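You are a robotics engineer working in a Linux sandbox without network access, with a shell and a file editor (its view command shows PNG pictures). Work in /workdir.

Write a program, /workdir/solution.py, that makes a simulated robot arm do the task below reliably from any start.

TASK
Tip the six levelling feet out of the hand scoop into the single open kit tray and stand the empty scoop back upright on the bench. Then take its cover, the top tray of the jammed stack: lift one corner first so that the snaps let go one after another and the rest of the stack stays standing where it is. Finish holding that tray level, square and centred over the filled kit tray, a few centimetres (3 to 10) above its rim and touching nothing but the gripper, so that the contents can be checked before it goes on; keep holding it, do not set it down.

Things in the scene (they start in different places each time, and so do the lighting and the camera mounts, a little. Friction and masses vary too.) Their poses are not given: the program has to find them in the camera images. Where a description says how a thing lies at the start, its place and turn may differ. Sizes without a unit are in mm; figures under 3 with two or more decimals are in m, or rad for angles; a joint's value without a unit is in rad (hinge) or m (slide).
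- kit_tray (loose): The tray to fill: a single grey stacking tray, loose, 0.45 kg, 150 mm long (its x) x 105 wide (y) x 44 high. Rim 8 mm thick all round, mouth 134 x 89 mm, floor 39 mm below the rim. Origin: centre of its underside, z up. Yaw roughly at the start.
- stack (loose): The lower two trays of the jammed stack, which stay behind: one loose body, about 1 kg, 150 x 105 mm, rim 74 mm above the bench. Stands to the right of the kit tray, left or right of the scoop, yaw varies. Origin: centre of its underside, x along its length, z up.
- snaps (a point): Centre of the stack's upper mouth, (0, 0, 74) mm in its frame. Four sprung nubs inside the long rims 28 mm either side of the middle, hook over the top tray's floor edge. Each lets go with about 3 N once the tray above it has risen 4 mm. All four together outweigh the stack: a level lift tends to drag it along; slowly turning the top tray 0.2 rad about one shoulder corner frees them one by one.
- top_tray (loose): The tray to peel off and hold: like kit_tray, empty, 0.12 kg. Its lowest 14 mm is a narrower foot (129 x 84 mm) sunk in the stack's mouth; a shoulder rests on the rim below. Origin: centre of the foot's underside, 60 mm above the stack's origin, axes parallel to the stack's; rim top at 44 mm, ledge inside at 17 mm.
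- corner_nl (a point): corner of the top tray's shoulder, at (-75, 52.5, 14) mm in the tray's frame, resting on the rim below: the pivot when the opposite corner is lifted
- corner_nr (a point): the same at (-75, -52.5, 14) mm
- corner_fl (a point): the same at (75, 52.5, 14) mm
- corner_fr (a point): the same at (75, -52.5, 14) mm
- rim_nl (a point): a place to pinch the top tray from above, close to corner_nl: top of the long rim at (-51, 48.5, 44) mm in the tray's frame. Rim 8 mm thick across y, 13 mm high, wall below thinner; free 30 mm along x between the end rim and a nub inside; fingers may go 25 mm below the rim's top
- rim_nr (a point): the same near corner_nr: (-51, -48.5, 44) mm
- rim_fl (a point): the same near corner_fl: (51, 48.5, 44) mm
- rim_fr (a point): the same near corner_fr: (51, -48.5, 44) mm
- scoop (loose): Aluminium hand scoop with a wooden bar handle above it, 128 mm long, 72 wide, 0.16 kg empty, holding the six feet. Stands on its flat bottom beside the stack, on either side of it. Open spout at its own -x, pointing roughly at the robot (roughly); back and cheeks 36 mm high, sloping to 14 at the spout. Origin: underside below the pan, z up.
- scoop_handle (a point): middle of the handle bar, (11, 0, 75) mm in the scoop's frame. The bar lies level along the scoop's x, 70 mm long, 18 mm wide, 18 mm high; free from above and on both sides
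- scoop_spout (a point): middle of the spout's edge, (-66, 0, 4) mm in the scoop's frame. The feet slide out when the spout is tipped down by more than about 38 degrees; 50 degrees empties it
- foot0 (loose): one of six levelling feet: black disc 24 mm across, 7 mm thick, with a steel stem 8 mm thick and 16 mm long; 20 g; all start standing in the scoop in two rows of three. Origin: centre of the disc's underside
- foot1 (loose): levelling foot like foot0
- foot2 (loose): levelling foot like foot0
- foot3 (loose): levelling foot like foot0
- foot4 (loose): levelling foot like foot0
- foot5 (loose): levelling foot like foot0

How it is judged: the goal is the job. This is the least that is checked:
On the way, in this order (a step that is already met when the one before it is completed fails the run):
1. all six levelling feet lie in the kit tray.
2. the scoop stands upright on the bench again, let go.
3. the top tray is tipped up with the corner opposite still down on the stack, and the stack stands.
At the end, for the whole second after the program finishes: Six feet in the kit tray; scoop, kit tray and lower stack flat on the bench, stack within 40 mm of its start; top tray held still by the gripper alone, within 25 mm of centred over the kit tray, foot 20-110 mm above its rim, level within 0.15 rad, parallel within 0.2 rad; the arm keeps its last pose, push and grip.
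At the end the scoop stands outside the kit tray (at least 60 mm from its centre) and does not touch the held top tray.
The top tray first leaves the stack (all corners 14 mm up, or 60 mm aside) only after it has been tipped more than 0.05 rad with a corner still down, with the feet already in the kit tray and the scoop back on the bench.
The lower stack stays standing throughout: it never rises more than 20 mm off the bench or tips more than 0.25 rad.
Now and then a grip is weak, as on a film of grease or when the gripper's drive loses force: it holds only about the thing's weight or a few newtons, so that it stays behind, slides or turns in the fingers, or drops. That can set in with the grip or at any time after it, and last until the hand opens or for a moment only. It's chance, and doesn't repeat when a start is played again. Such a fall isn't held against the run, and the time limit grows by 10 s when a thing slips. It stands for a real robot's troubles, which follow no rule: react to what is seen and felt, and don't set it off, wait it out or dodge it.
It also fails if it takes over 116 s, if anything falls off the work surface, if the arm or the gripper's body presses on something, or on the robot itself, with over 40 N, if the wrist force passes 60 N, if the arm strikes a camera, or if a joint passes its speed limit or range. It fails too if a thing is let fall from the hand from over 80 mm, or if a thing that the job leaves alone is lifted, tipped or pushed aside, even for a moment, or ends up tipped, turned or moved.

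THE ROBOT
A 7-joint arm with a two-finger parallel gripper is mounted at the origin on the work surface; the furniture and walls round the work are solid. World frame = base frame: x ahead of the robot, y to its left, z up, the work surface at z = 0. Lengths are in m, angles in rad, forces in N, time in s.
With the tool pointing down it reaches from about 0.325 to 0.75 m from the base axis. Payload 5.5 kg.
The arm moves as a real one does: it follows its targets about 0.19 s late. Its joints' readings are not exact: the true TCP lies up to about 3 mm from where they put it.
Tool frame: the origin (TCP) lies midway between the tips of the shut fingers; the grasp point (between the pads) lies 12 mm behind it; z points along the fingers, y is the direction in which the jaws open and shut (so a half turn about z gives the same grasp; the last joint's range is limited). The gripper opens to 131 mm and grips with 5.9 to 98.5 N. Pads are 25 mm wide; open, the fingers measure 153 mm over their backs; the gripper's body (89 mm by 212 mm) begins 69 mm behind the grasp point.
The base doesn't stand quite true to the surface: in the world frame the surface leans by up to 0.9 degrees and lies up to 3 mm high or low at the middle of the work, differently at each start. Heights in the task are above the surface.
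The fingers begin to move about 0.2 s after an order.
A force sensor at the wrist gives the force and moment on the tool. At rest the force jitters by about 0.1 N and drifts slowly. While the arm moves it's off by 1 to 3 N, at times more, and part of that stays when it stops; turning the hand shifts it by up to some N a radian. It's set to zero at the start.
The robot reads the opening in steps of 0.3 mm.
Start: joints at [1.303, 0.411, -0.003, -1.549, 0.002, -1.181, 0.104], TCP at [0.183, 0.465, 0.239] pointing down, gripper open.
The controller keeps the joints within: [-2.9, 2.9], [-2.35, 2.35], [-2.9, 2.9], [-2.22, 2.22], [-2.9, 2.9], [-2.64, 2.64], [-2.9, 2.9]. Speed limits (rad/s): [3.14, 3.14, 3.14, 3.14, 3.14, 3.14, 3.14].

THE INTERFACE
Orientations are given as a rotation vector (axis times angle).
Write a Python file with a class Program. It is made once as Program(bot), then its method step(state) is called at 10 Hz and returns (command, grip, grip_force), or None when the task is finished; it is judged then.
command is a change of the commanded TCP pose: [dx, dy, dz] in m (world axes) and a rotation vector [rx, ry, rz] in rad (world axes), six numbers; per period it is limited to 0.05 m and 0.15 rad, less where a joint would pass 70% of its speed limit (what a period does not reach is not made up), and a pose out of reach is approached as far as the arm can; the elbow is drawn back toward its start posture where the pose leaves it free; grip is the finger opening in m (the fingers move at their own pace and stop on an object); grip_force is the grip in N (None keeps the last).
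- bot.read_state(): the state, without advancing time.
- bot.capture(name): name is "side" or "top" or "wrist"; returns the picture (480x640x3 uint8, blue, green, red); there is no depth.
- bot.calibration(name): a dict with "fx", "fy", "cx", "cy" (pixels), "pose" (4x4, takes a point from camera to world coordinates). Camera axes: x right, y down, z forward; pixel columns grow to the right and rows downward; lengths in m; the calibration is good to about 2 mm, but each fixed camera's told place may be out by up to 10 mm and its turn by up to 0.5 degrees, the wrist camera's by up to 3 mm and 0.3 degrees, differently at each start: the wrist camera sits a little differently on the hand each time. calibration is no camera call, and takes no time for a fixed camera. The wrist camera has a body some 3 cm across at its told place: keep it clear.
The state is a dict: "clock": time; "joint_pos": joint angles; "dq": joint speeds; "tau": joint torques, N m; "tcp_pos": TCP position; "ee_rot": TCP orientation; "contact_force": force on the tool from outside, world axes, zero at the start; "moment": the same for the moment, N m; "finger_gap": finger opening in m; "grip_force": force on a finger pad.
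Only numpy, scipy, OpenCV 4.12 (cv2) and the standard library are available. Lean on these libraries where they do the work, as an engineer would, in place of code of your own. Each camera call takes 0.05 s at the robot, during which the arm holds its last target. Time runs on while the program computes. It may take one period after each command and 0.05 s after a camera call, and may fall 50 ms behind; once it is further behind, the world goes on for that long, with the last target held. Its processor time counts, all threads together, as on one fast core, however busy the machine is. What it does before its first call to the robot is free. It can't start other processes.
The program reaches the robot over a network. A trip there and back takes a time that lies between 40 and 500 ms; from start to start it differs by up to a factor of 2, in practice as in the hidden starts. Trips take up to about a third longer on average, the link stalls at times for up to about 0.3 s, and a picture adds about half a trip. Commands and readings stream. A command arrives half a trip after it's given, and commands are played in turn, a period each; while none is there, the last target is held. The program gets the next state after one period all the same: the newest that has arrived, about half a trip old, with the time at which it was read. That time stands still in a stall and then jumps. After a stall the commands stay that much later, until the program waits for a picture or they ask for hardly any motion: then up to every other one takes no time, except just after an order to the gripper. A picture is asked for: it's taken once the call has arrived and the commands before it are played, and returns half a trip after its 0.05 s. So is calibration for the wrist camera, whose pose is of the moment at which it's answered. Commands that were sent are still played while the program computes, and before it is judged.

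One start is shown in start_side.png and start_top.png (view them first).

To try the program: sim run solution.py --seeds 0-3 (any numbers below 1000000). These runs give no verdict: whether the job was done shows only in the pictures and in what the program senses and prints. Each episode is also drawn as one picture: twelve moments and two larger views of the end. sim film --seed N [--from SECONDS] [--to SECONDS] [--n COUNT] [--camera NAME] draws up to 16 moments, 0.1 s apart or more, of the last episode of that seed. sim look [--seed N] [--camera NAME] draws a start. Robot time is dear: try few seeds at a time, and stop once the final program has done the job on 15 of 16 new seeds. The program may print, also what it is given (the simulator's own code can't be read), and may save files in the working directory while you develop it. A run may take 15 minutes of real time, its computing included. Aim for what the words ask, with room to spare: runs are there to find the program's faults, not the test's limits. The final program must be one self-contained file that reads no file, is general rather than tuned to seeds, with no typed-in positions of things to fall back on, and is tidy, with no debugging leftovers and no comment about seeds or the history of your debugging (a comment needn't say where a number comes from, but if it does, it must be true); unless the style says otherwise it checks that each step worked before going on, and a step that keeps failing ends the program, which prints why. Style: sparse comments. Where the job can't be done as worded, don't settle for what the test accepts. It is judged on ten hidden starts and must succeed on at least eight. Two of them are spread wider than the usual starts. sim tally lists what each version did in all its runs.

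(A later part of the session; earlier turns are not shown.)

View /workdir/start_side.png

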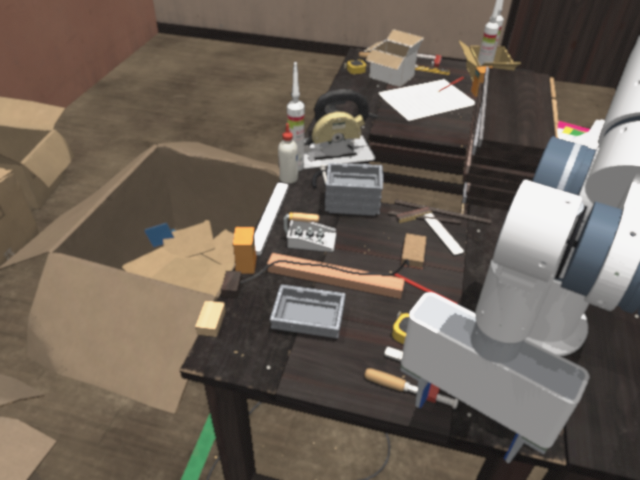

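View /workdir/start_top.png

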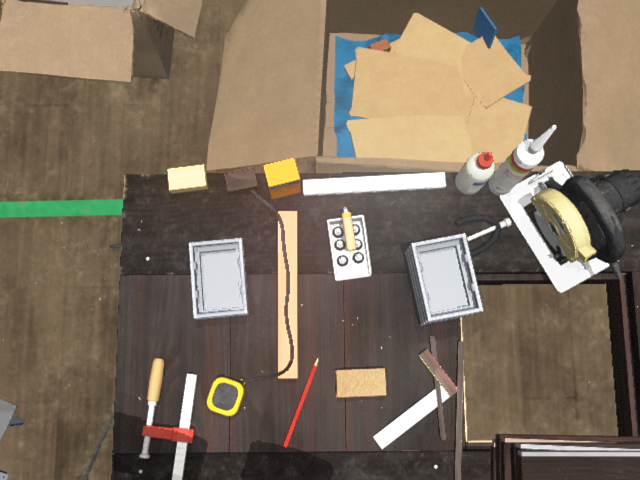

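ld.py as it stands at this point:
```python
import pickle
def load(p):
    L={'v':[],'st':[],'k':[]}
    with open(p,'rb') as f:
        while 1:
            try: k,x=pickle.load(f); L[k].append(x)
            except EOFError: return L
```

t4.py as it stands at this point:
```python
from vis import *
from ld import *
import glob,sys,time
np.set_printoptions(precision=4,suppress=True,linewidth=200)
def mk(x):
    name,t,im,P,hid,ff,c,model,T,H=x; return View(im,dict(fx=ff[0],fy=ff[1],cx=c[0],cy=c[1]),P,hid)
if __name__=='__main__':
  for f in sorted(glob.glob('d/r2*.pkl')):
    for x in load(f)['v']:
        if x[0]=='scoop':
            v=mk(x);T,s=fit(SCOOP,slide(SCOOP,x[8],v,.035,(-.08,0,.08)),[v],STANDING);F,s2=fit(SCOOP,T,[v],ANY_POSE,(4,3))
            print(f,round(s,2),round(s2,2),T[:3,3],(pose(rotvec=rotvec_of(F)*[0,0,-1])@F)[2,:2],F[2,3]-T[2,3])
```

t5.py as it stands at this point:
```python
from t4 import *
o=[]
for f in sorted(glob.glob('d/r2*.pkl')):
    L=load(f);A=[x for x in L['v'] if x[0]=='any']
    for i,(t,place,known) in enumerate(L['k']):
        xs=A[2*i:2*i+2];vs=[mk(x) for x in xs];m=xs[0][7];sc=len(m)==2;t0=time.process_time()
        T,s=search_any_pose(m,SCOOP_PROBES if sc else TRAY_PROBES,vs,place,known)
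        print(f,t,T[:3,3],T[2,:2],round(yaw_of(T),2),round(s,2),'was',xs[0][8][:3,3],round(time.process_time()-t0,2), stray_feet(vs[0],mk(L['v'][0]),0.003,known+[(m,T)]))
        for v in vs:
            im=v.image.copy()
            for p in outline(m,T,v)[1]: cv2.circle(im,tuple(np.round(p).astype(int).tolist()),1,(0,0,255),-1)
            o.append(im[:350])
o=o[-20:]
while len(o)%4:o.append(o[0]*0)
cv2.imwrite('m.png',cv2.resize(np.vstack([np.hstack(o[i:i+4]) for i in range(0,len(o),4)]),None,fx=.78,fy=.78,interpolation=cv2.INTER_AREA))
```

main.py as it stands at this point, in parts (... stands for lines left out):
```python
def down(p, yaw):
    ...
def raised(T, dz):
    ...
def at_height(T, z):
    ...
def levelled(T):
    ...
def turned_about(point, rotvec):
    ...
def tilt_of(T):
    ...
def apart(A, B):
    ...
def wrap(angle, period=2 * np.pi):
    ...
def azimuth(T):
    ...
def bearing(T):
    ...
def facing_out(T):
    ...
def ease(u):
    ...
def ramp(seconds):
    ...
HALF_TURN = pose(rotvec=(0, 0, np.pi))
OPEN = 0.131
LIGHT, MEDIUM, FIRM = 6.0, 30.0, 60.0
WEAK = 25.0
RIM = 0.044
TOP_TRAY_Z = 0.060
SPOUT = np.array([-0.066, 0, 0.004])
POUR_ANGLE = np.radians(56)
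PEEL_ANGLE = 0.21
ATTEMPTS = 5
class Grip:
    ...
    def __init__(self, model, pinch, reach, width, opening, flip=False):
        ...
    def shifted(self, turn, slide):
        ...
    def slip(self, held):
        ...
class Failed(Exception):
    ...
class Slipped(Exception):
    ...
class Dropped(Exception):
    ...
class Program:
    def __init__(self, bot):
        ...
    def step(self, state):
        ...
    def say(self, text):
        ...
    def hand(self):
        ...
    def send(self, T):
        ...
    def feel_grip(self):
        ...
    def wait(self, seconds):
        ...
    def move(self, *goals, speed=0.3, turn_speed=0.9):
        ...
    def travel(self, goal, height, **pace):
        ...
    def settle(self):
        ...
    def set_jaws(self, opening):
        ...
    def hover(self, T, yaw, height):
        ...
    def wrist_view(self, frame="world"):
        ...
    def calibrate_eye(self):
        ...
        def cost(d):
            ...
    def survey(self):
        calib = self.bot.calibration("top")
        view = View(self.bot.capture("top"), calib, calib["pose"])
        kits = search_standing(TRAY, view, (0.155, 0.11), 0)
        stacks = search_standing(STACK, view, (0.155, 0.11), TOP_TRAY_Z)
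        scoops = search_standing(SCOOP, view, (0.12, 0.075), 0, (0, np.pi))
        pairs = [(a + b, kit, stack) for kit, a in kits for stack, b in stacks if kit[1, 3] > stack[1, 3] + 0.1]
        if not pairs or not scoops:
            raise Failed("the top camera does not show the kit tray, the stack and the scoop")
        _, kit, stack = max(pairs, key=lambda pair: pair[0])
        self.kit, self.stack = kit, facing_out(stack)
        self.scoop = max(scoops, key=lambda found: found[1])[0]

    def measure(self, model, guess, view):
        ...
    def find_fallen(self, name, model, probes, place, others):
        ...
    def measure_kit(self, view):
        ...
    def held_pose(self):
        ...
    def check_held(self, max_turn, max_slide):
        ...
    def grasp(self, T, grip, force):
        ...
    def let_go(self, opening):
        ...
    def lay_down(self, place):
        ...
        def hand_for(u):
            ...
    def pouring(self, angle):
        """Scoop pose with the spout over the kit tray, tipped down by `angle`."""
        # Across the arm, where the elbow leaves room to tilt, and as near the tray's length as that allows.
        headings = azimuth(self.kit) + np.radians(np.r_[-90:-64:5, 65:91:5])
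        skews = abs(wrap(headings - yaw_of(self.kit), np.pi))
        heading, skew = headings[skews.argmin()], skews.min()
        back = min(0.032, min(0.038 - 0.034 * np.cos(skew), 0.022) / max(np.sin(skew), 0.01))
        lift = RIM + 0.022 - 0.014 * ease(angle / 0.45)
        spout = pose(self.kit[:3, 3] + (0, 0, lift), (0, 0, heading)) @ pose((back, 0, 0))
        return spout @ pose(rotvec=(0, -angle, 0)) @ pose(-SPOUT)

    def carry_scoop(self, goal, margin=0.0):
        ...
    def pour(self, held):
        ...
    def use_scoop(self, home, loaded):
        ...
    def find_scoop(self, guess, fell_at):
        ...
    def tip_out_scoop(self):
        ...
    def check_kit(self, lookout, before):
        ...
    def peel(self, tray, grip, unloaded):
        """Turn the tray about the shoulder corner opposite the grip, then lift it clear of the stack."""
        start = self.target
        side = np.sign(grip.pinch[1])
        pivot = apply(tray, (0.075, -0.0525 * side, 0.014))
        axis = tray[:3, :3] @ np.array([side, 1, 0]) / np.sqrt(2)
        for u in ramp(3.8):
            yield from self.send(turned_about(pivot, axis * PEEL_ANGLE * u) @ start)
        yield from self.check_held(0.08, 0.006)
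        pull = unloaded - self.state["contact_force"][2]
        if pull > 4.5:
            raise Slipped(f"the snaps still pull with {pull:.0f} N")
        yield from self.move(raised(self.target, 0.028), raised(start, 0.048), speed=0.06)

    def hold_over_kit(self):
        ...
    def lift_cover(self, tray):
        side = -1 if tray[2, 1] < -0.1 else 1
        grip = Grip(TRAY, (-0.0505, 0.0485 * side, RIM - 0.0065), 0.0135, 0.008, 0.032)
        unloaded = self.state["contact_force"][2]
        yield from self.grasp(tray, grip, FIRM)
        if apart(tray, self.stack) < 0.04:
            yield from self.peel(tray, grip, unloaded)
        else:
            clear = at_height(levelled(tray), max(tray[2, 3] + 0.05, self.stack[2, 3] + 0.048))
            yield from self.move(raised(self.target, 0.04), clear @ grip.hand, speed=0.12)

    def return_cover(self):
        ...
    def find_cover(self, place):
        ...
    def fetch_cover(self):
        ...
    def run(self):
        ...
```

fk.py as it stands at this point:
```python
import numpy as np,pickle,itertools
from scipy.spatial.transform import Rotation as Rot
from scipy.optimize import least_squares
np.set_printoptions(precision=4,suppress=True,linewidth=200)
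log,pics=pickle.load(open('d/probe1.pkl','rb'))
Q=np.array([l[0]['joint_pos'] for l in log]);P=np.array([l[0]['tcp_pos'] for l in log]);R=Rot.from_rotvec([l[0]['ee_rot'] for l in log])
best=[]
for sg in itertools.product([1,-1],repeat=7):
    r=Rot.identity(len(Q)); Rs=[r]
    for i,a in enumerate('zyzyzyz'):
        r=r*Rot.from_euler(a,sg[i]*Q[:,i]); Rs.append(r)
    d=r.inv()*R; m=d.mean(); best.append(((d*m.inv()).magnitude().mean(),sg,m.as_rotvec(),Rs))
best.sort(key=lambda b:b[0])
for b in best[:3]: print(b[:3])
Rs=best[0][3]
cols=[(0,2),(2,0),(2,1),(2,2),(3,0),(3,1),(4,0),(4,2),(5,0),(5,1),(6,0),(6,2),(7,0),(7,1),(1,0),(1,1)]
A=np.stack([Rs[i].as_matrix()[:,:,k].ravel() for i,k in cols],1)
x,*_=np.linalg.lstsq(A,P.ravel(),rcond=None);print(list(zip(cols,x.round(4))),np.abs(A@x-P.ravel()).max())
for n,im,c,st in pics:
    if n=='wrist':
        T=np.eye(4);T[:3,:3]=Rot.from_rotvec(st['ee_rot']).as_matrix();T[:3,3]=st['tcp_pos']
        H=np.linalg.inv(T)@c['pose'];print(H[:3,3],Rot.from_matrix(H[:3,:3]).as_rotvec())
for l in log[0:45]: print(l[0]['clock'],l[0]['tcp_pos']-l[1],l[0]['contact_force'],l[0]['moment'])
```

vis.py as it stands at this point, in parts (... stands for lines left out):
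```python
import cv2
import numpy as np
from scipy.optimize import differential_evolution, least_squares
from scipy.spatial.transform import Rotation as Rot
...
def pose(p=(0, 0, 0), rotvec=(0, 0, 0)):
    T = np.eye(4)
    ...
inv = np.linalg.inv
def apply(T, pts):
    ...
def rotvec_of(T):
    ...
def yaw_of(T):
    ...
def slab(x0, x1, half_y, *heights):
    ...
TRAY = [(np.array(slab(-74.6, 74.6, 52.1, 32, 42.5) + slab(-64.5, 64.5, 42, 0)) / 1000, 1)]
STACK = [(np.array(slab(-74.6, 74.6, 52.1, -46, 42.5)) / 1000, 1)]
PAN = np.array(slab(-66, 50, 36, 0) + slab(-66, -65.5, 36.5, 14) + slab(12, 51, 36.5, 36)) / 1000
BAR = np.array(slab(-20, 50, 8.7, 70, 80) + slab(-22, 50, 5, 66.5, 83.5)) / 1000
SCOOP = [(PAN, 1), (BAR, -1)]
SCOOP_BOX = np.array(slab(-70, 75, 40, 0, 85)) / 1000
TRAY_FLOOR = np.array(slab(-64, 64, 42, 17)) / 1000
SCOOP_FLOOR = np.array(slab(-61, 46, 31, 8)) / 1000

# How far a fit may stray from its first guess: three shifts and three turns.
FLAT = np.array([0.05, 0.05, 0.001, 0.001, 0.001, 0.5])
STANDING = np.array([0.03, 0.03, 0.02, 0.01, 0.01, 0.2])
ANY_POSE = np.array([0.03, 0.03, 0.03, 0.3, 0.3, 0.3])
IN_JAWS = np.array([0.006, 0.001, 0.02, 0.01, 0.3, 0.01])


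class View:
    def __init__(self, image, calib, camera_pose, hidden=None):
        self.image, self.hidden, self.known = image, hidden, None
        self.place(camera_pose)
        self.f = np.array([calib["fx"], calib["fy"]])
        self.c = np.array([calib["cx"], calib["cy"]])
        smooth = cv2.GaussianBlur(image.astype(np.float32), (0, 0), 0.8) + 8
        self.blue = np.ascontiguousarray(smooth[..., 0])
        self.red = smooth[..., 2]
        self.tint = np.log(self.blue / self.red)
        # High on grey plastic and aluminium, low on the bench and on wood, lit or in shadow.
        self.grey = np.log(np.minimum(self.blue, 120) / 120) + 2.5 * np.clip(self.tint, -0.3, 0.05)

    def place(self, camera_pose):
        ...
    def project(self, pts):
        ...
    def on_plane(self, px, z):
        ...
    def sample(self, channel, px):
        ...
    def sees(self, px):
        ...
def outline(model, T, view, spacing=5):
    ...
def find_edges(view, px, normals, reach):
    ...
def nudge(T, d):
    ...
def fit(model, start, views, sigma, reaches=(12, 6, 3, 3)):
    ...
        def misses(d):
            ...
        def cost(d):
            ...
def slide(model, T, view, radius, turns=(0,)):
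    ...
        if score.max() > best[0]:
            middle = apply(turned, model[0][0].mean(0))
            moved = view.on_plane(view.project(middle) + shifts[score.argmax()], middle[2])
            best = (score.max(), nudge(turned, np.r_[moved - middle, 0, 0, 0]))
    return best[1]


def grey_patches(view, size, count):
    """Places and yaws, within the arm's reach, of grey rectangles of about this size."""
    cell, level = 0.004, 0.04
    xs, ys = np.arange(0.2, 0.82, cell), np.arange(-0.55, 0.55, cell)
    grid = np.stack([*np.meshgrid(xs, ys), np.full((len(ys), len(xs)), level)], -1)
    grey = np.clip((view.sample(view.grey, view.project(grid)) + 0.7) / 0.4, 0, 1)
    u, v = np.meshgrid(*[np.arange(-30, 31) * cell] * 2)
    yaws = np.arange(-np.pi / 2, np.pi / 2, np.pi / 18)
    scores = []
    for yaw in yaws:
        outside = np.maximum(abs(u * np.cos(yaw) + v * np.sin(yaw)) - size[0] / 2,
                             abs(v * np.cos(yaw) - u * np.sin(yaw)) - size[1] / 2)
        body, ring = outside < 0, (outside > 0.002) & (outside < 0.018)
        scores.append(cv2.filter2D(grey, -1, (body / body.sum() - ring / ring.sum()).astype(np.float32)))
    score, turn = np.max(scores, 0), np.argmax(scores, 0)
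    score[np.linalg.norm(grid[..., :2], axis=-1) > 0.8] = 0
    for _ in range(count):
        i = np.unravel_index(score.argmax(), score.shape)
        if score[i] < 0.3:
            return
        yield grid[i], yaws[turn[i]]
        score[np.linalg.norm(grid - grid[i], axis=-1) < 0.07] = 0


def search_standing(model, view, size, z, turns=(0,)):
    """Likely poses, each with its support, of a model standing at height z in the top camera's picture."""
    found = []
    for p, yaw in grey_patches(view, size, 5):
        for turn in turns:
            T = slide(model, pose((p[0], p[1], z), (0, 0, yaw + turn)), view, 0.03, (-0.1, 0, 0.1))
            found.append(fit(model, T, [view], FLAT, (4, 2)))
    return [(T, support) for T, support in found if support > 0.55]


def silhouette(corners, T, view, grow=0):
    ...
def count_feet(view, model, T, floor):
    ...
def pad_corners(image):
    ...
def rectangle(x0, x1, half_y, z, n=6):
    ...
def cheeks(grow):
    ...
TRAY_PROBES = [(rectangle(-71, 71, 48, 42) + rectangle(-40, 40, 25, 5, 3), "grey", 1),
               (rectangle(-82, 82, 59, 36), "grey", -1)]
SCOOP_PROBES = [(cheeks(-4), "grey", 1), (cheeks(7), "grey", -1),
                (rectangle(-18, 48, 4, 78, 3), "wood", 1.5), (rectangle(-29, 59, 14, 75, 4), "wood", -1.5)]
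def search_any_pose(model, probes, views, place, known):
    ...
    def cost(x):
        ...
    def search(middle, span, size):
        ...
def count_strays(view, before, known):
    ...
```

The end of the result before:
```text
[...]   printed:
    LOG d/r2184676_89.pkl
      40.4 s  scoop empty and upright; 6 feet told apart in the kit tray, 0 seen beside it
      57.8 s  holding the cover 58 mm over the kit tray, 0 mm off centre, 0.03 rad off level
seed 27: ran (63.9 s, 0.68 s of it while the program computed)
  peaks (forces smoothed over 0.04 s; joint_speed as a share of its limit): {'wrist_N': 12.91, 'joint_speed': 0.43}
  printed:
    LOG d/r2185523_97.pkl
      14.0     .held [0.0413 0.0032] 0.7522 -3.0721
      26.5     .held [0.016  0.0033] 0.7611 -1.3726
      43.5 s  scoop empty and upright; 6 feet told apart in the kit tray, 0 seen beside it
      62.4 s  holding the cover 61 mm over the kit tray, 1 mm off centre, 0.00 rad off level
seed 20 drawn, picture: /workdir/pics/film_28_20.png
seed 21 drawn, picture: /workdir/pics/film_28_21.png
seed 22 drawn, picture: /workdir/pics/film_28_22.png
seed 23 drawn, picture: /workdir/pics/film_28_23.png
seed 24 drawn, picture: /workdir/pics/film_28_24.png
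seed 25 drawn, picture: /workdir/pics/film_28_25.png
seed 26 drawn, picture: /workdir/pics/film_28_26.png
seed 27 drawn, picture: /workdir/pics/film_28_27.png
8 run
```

```bash
cd /workdir; cat > sheet.py <<'E'
import sys,cv2,numpy as np
o=[cv2.imread(f)[675:] for f in sys.argv[1:]]
if len(o)%2:o.append(o[0]*0)
cv2.imwrite('m.png',cv2.resize(np.vstack([np.hstack(o[i:i+2]) for i in range(0,len(o),2)]),None,fx=.8,fy=.8,interpolation=cv2.INTER_AREA))
E
python3 - <<'E'
from ld import *
import cv2,numpy as np,glob
o=[[v for v in load(f)['v'] if v[0]=='kit tray'][-1][2][:350,90:550] for f in sorted(glob.glob('d/r217*.pkl')+glob.glob('d/r218*.pkl'))]
cv2.imwrite('m2.png',np.vstack([np.hstack(o[:4]),np.hstack(o[4:8])]))
E
python3 sheet.py pics/film_28_2*.png; sim film --seed 21 --from 44 --to 55 --n 16
```

View /workdir/m.png

View /workdir/m2.png

View /workdir/pics/part_2_21.png

```text
picture: /workdir/pics/part_2_21.png
```

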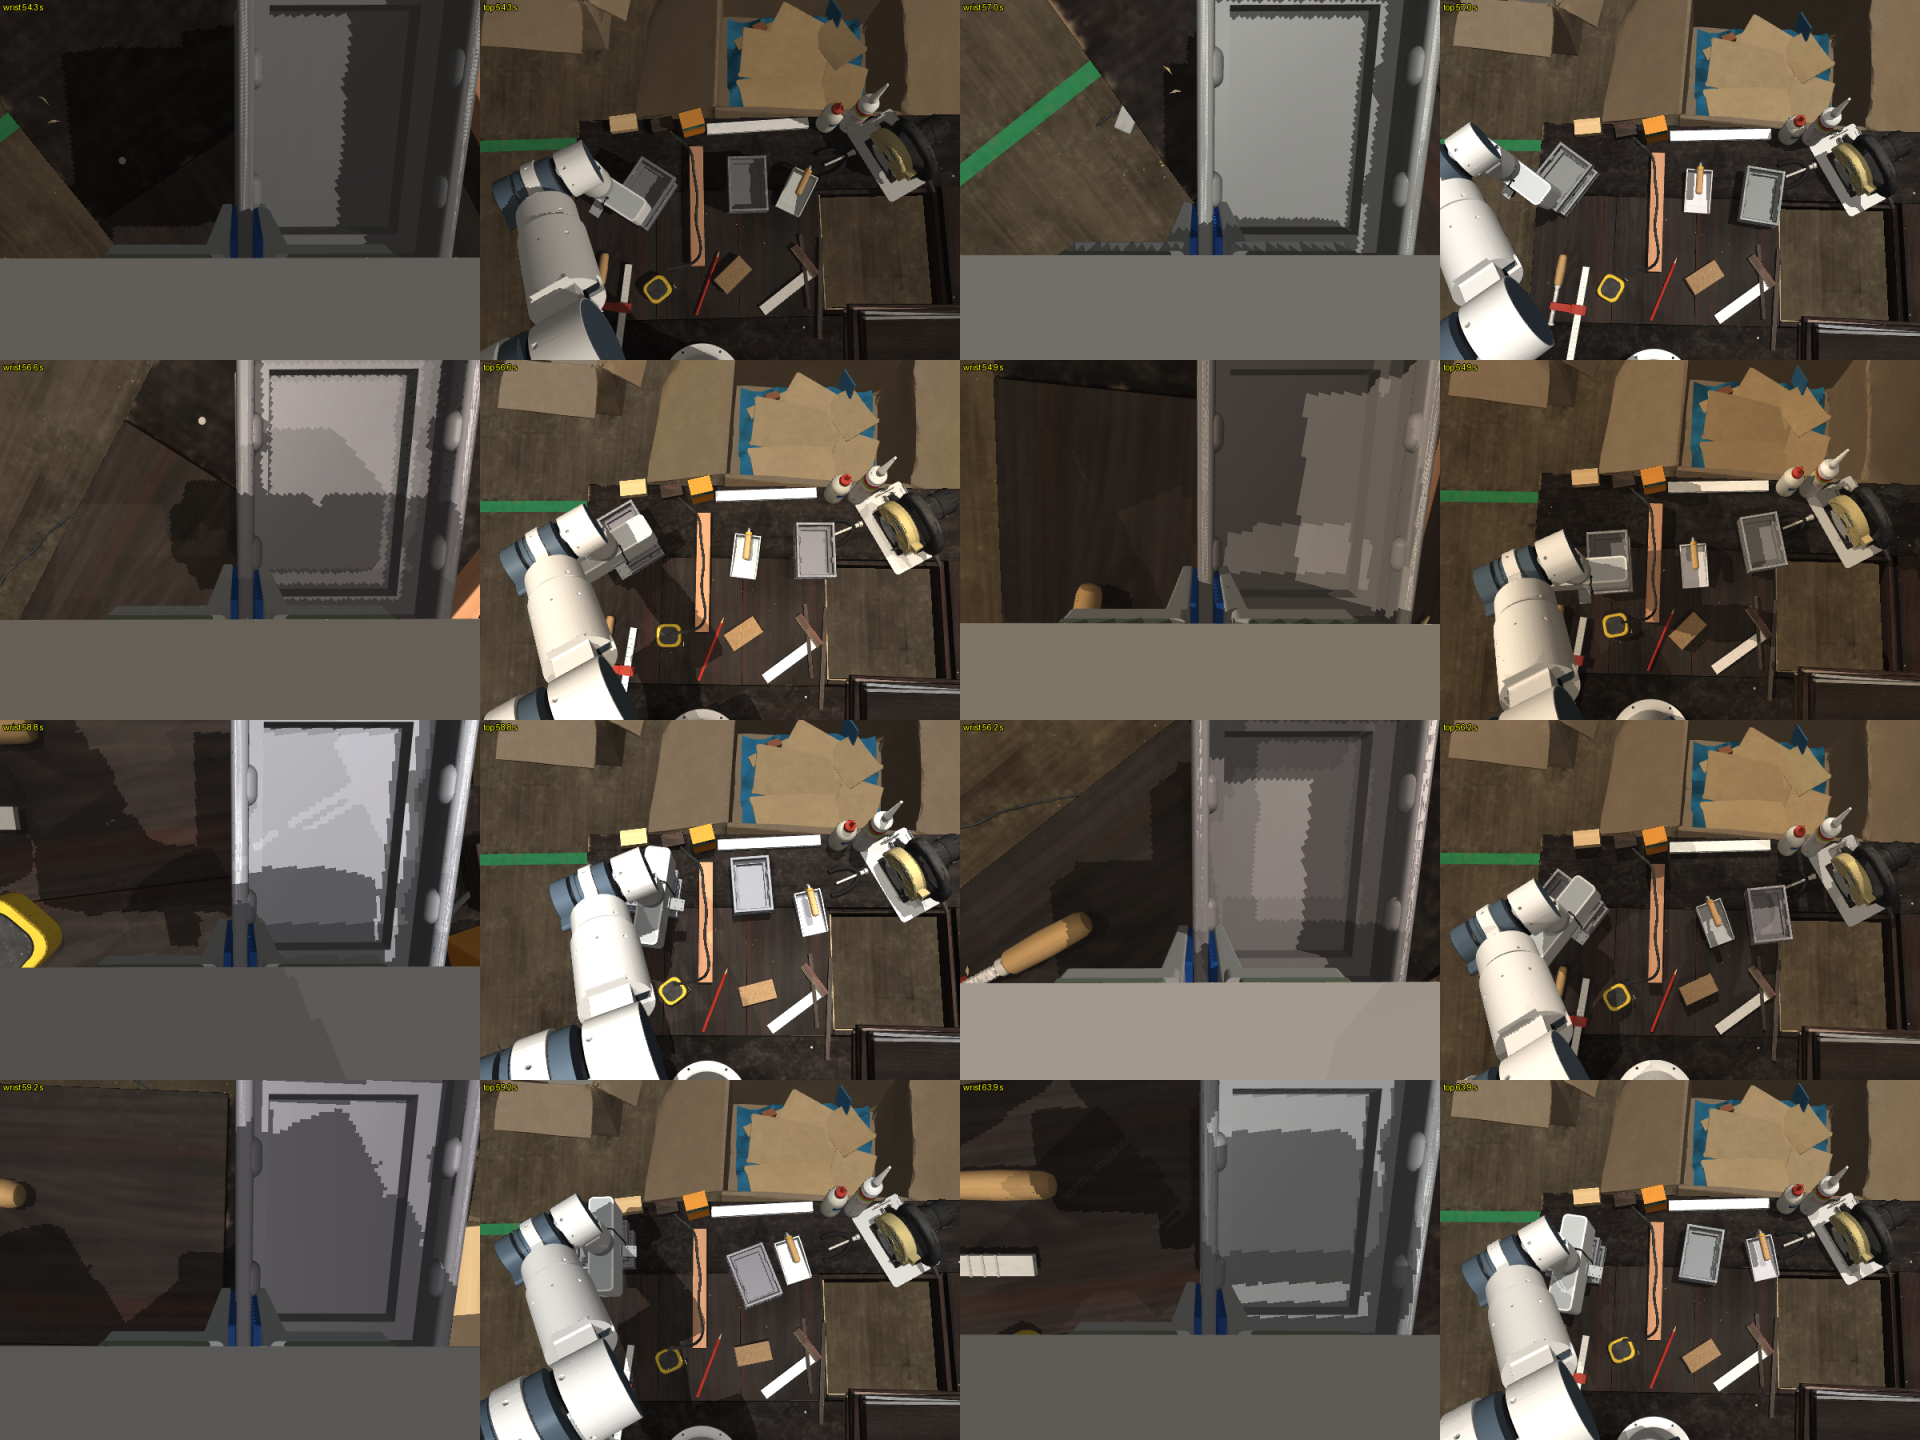

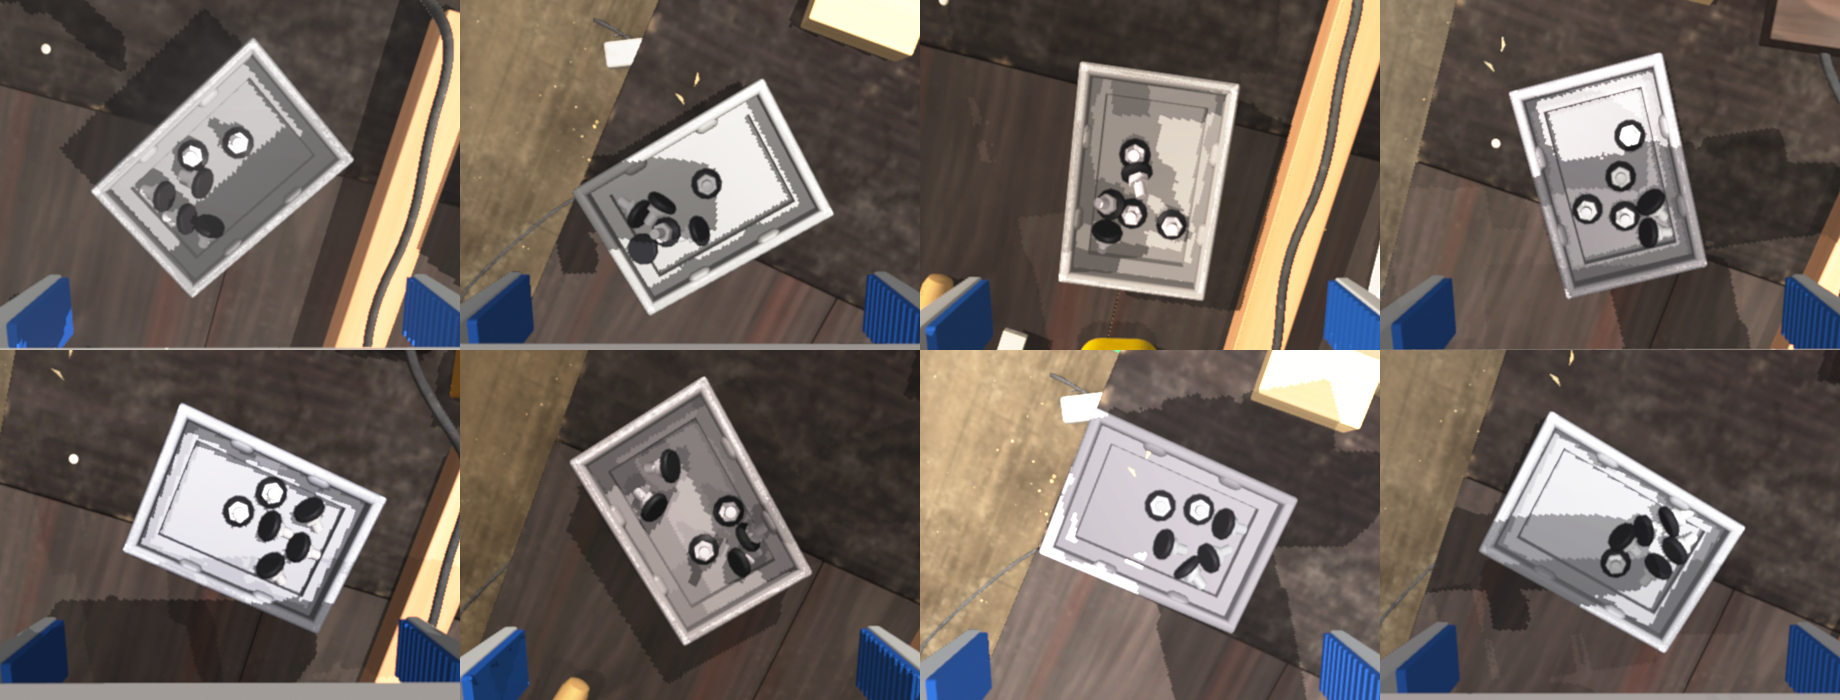

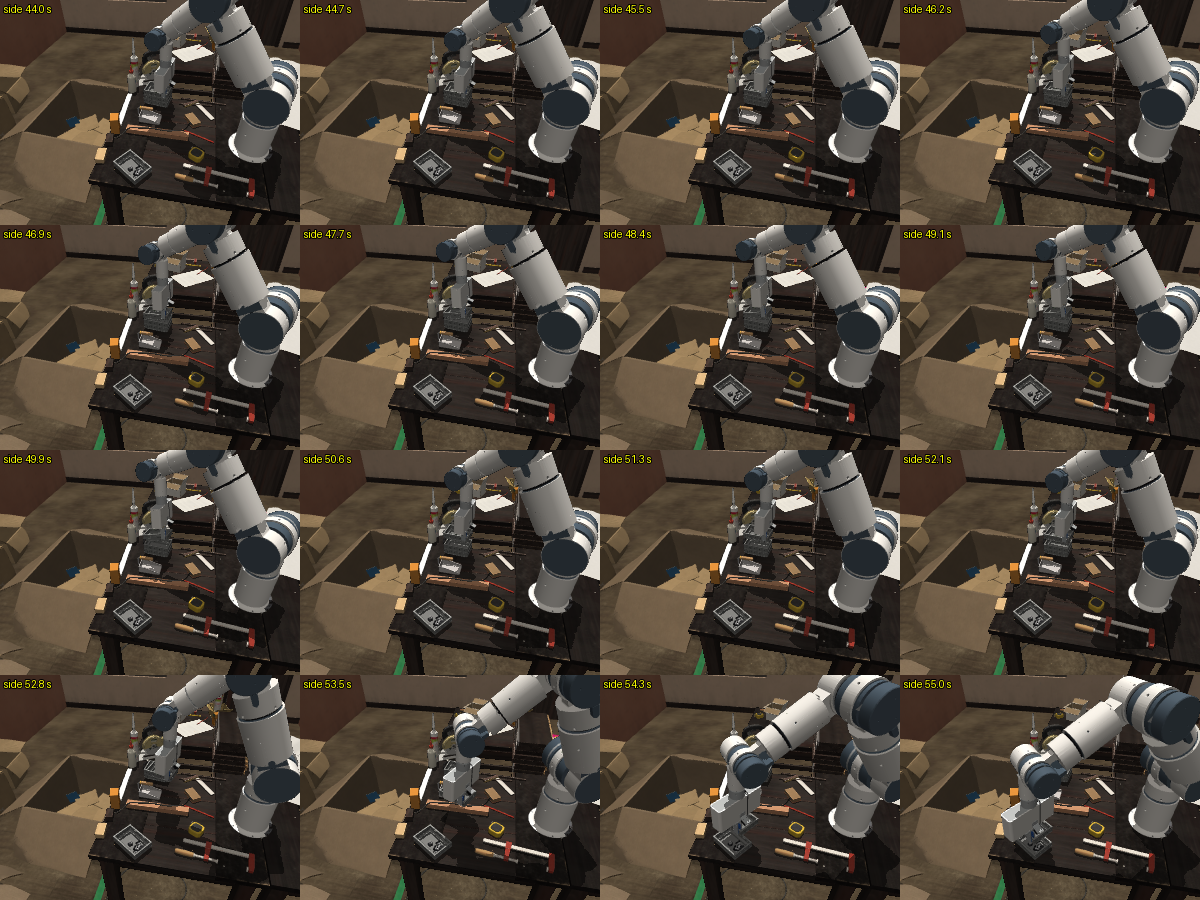

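```bash
cd /workdir; python3 - <<'E'
s=open('/workdir/main.py').read()
def rep(a,b):
    global s
    assert a in s,a
    s=s.replace(a,b)
rep('''        # Across the arm, where the elbow leaves room to tilt, and as near the tray's length as that allows.
        headings = azimuth(self.kit) + np.radians(np.r_[-90:-64:5, 65:91:5])
''','''        # From the open left side and across the arm, where the elbow leaves room to tilt.
        headings = azimuth(self.kit) + np.radians(np.arange(65, 91, 5))
''')
s=s.replace("raised(start, 0.048)","raised(start, CLEAR_OF_STACK)").replace("self.stack[2, 3] + 0.048","self.stack[2, 3] + CLEAR_OF_STACK")
rep("SPOUT =","CLEAR_OF_STACK = 0.055\nSPOUT =")
open('/workdir/main.py','w').write(s)
E
mkdir -p L; for s in $(seq 500 579); do f=$(sim look --seed $s --camera top | cut -d' ' -f2); mv $f L/$s.png; done
cat vis.py main.py > core.py; cat > t6.py <<'E'
from core import *
import pickle,glob
log,pics=pickle.load(open('d/probe1.pkl','rb'));ct=pics[0][2]
class B:
    def __init__(s,f): s.f=f
    def read_state(s): return log[0][0]
    def calibration(s,n): return ct
    def capture(s,n): return cv2.imread(s.f)
o=[];R=[]
for f in sorted(glob.glob('L/*.png')):
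    p=Program(B(f))
    try:p.survey()
    except Failed as e: print(f,e);continue
    v=View(cv2.imread(f),ct,ct['pose']);im=v.image.copy();sup=[]
    for m,T in((TRAY,p.kit),(STACK,p.stack),(SCOOP,p.scoop)):
        sup.append(fit(m,T,[v],FLAT,(2,))[1])
        for q in outline(m,T,v,3)[1]: im[int(q[1]+.5),int(q[0]+.5)]=(0,0,255)
    a=apply(inv(p.stack)@p.scoop,np.array(rectangle(-66,52,36,0,20))/1000)
    gap=np.linalg.norm(np.maximum(abs(a[:,:2])-(.075,.0525),0),axis=1).min()
    R.append([*p.kit[:2,3],*p.stack[:2,3],yaw_of(p.stack),*p.scoop[:2,3],yaw_of(p.scoop),gap,*sup]);o.append(im[170:350,110:510])
R=np.array(R);np.set_printoptions(precision=3,suppress=True,linewidth=200);print(len(R));print(R.min(0));print(R.max(0));print(np.sort(R[:,8])[:10],np.sort(R[:,9:],0)[:5])
while len(o)%5:o.append(o[0]*0)
for k in (0,1): cv2.imwrite(f'm{k}.png',np.vstack([np.hstack(o[i:i+5]) for i in range(40*k,min(len(o),40*k+40),5)]))
E
python3 t6.py
```

View /workdir/m0.png

```text
L/526.png the top camera does not show the kit tray, the stack and the scoop
L/549.png the top camera does not show the kit tray, the stack and the scoop
78
[ 0.4    0.144  0.462 -0.289 -1.739  0.483 -0.499 -0.587  0.027  0.7    0.615  0.558]
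[ 0.593  0.314  0.613 -0.08   1.373  0.618 -0.051  0.513  0.298  1.     1.     1.   ]
[0.027 0.028 0.028 0.028 0.029 0.029 0.029 0.031 0.031 0.031] [[0.7   0.615 0.558]
 [0.9   0.741 0.791]
 [0.959 0.75  0.818]
 [0.96  0.75  0.822]
 [0.96  0.768 0.826]]
```

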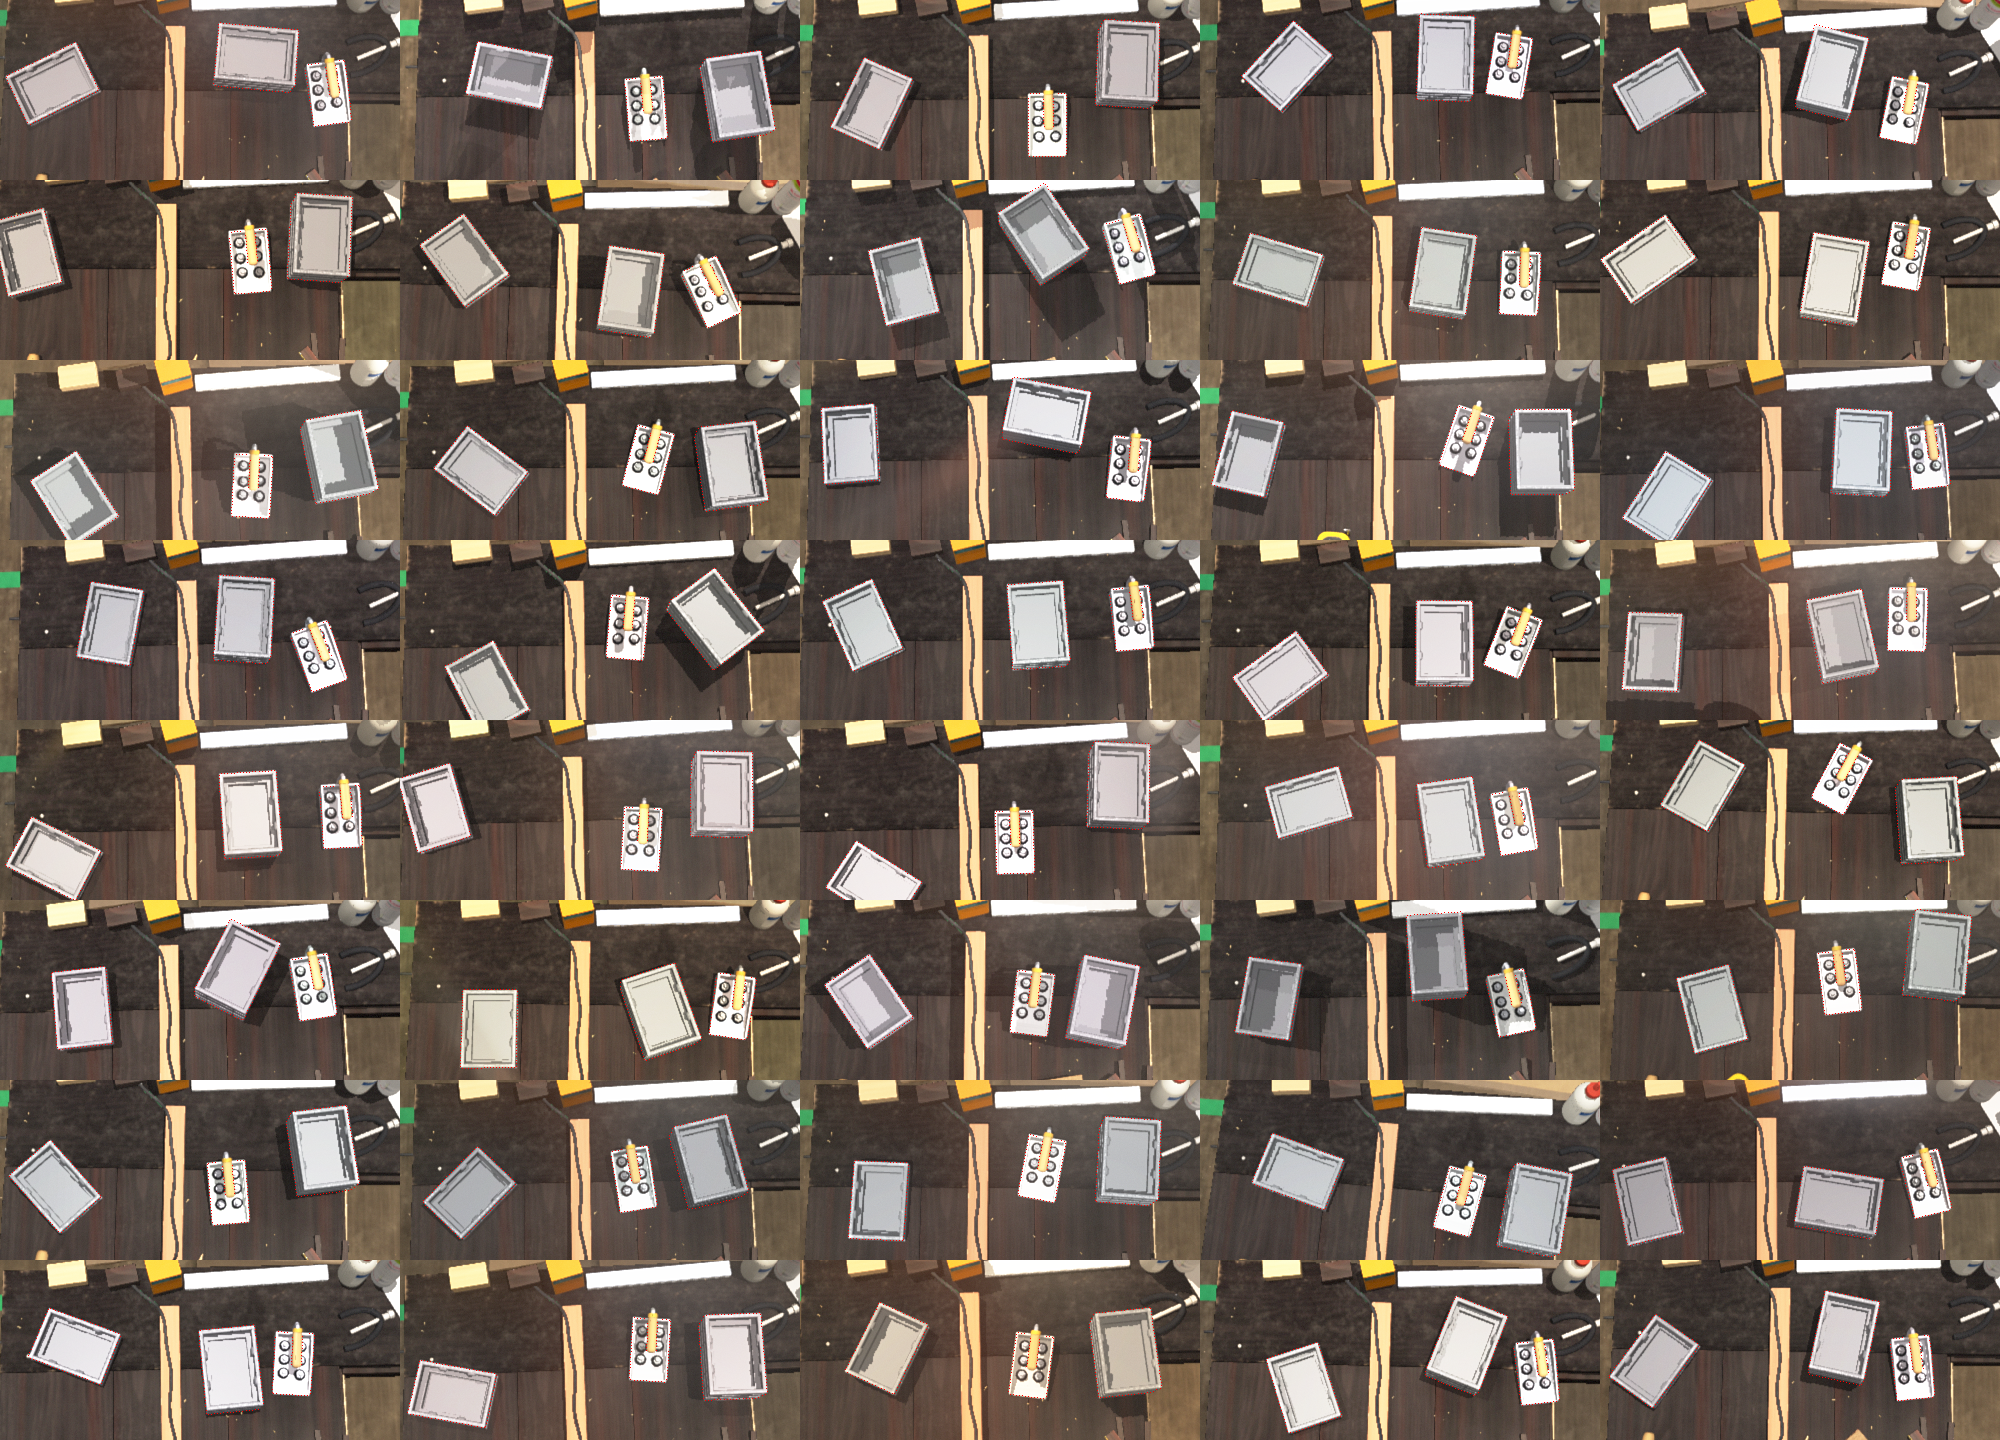

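```bash
cd /workdir; cat > t7.py <<'E'
from core import *
import pickle,glob
log,pics=pickle.load(open('d/probe1.pkl','rb'));ct=pics[0][2]
o=[]
for f in sorted(glob.glob('L/*.png')):
    v=View(cv2.imread(f),ct,ct['pose'])
    t=np.median(v.tint[230:330,130:460]);
    sc=search_standing(SCOOP,v,(.12,.075),0,(0,np.pi)); st=search_standing(STACK,v,(.155,.11),.06);k=search_standing(TRAY,v,(.155,.11),0)
    m=[max([x[1] for x in a]+[0]) for a in (k,st,sc)]
    if min(m)<.7:
        print(f,m,t,[(p.round(2)) for p,y in grey_patches(v,(.155,.11),5)]);o.append(np.hstack([v.image,cv2.cvtColor((np.clip((v.grey+.7)/.4,0,1)*255).astype('u1'),8),cv2.cvtColor((np.clip((v.grey+1.8)/2,0,1)*255).astype('u1'),8)])[120:420])
cv2.imwrite('m.png',np.vstack(o))
E
python3 t7.py
```

View /workdir/m.png

```text
L/523.png [np.float64(1.0), np.float64(0.6153846153846154), np.float64(1.0)] -0.20474523 [array([0.56, 0.15, 0.04]), array([ 0.52, -0.12,  0.04]), array([0.2 , 0.55, 0.04]), array([ 0.68, -0.17,  0.04]), array([ 0.56, -0.53,  0.04])]
L/526.png [np.float64(1.0), np.float64(1.0), 0] -0.16959581 [array([0.59, 0.21, 0.04]), array([ 0.56, -0.12,  0.04]), array([ 0.57, -0.53,  0.04]), array([ 0.27, -0.24,  0.04]), array([ 0.66, -0.11,  0.04])]
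L/549.png [np.float64(1.0), 0, np.float64(0.9772727272727273)] -0.16593435 [array([0.48, 0.18, 0.04]), array([ 0.54, -0.27,  0.04]), array([ 0.54, -0.14,  0.04]), array([ 0.57, -0.49,  0.04]), array([ 0.7 , -0.39,  0.04])]
L/553.png [np.float64(1.0), np.float64(1.0), np.float64(0.5581395348837209)] -0.12831712 [array([0.48, 0.17, 0.04]), array([ 0.53, -0.09,  0.04]), array([ 0.23, -0.19,  0.04]), array([ 0.68, -0.37,  0.04]), array([ 0.63, -0.09,  0.04])]
```

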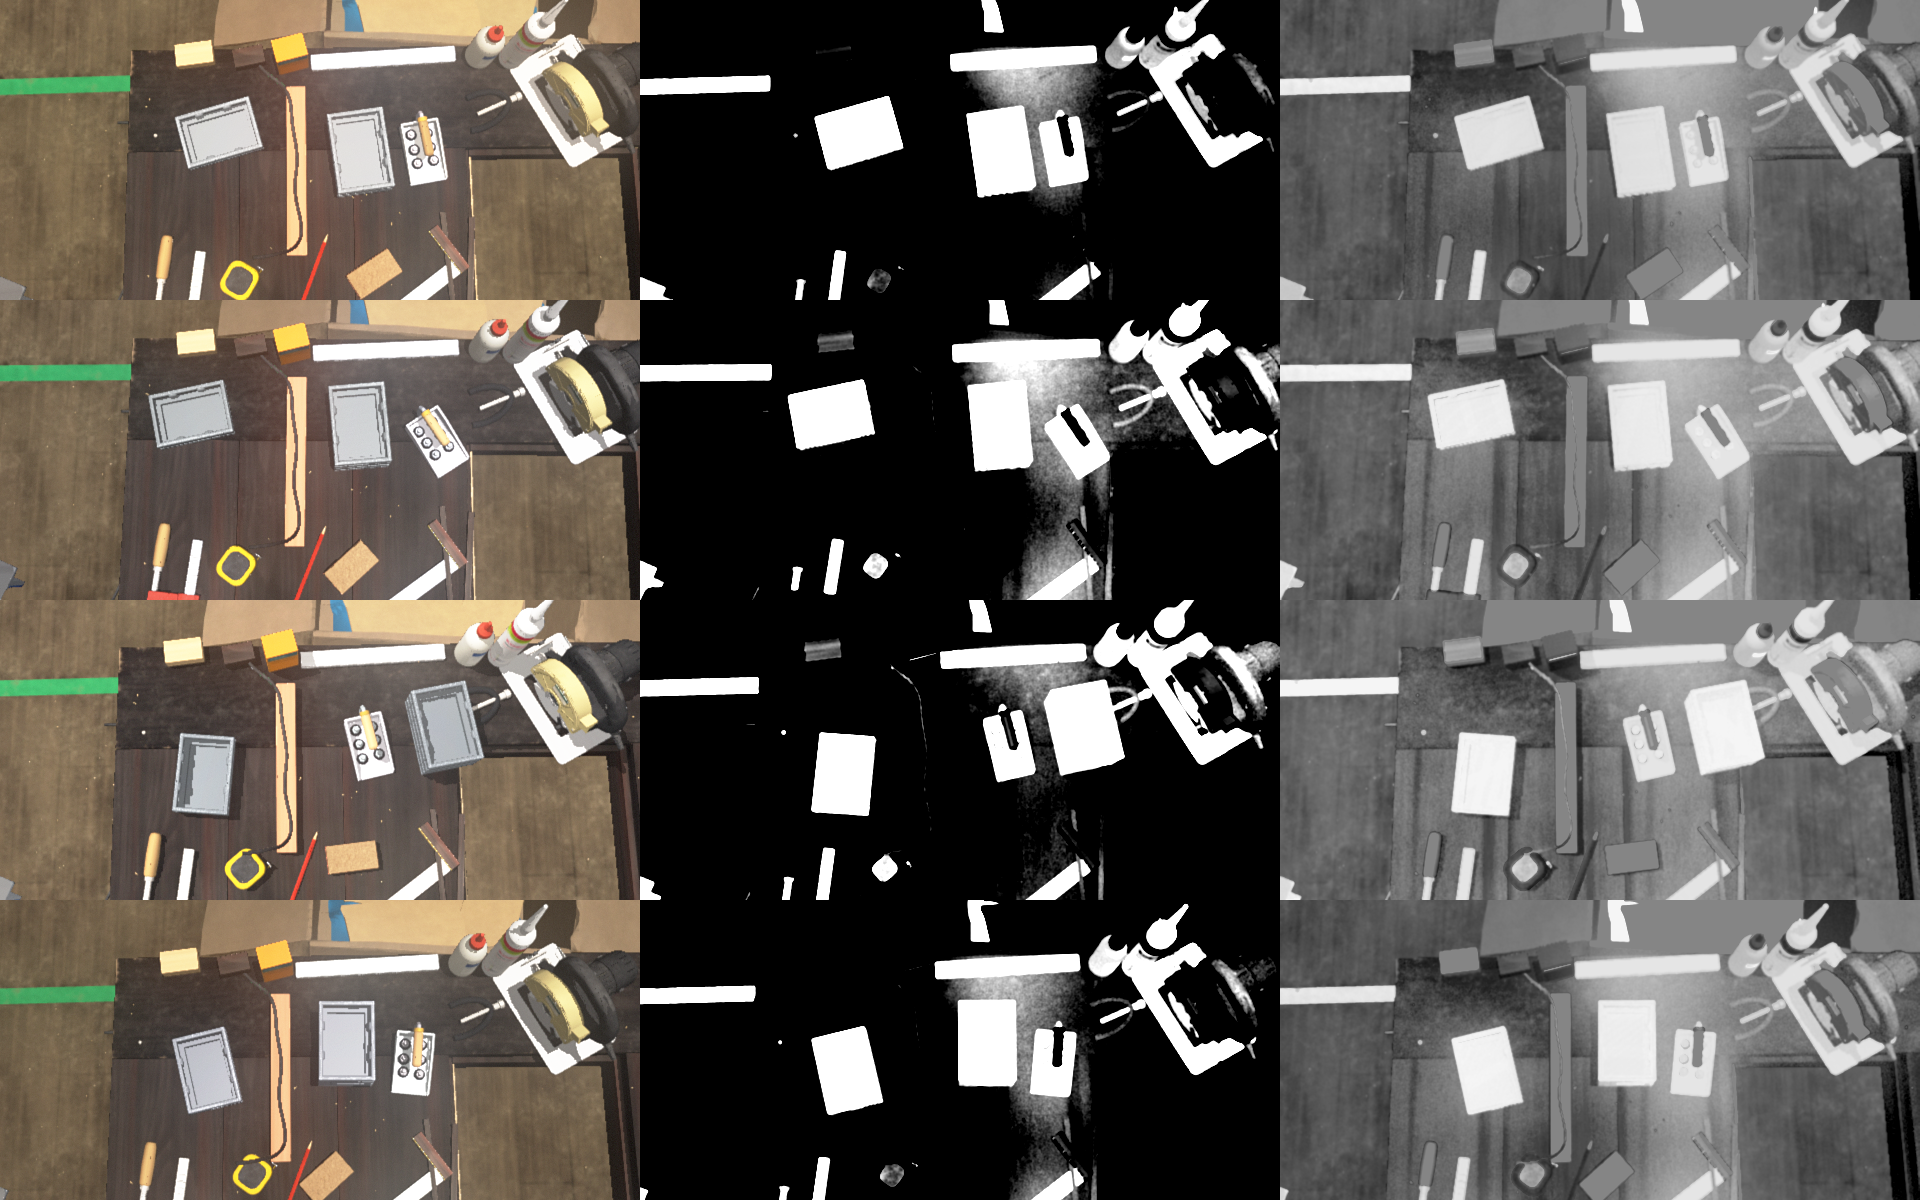

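```bash
cd /workdir; python3 - <<'E'
def edit(f,pairs):
    s=open(f).read()
    for a,b in pairs:
        assert a in s,a
        s=s.replace(a,b)
    open(f,'w').write(s)
edit('vis.py',[
("        self.grey = np.log(np.minimum(self.blue, 120) / 120) + 2.5 * np.clip(self.tint, -0.3, 0.05)\n",
"        light = np.log(self.blue / 120)\n        self.grey = np.minimum(light, 0.3 * light) + 2.5 * np.clip(self.tint, -0.3, 0.05)\n"),
("FLAT = np.array([0.05, 0.05, 0.001,","FLAT = np.array([0.05, 0.05, 0.004,"),
("def grey_patches(view, size, count):","def grey_patches(view, size, taken):"),
("    grey = np.clip((view.sample(view.grey, view.project(grid)) + 0.7) / 0.4, 0, 1)\n",
"""    grey = np.clip((view.grey + 0.7) / 0.6, 0, 1)
    for model, T in taken:
        grey[silhouette(model[0][0], T, view, 2)] = 0
    grey = view.sample(grey, view.project(grid))
"""),
("for _ in range(count):","for _ in range(7):"),("score[i] < 0.3","score[i] < 0.2"),
("def search_standing(model, view, size, z, turns=(0,)):","def search_standing(model, view, size, z, turns=(0,), taken=()):"),
("grey_patches(view, size, 5)","grey_patches(view, size, taken)"),
("if support > 0.55]","if support > 0.45]"),
])
edit('main.py',[
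('''        scoops = search_standing(SCOOP, view, (0.12, 0.075), 0, (0, np.pi))
''',''),
('''        if not pairs or not scoops:
            raise Failed("the top camera does not show the kit tray, the stack and the scoop")
''','''        if not pairs:
            raise Failed("the top camera does not show the kit tray and the stack")
'''),
('''        self.kit, self.stack = kit, facing_out(stack)
        self.scoop = max(scoops, key=lambda found: found[1])[0]
''','''        scoops = search_standing(SCOOP, view, (0.12, 0.075), 0, (0, np.pi), [(TRAY, kit), (STACK, stack)])
        if not scoops:
            raise Failed("the top camera does not show the scoop")
        self.kit, self.stack = at_height(kit, 0), at_height(facing_out(stack), TOP_TRAY_Z)
        self.scoop = at_height(max(scoops, key=lambda found: found[1])[0], 0)
'''),
])
E
for s in $(seq 580 659); do f=$(sim look --seed $s --camera top | cut -d' ' -f2); mv $f L/$s.png; done
cat vis.py main.py > core.py; sed -i 's/fit(m,T,\[v\],FLAT,(2,))/fit(m,T,[v],FLAT,(3,2))/; s/for k in (0,1)/for k in (0,1,2,3)/' t6.py; time python3 t6.py; python3 t4.py | awk '{print $2}' | sort | head -5; python3 t5.py
```

```text
L/659.png the top camera does not show the kit tray and the stack
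159
[ 0.4    0.136  0.462 -0.298 -1.974  0.215 -0.303 -0.588  0.025  0.7    0.615  0.727]
[ 0.627  0.314  0.613 -0.072  1.373  0.618  0.574  0.57   0.617  1.     1.     1.   ]
[0.025 0.025 0.026 0.026 0.026 0.027 0.027 0.028 0.028 0.028] [[0.7   0.615 0.727]
 [0.94  0.679 0.744]
 [0.96  0.712 0.756]
 [0.98  0.731 0.756]
 [0.98  0.731 0.778]]
0.71
0.73
0.74
0.78
0.79

real	2m22.981s
user	2m21.950s
sys	0m0.934s
Traceback (most recent call last):
  File "/workdir/t5.py", line 8, in <module>
    print(f,t,T[:3,3],T[2,:2],round(yaw_of(T),2),round(s,2),'was',xs[0][8][:3,3],round(time.process_time()-t0,2), stray_feet(vs[0],mk(L['v'][0]),0.003,known+[(m,T)]))
                                                                                                                  ^^^^^^^^^^
NameError: name 'stray_feet' is not defined
```

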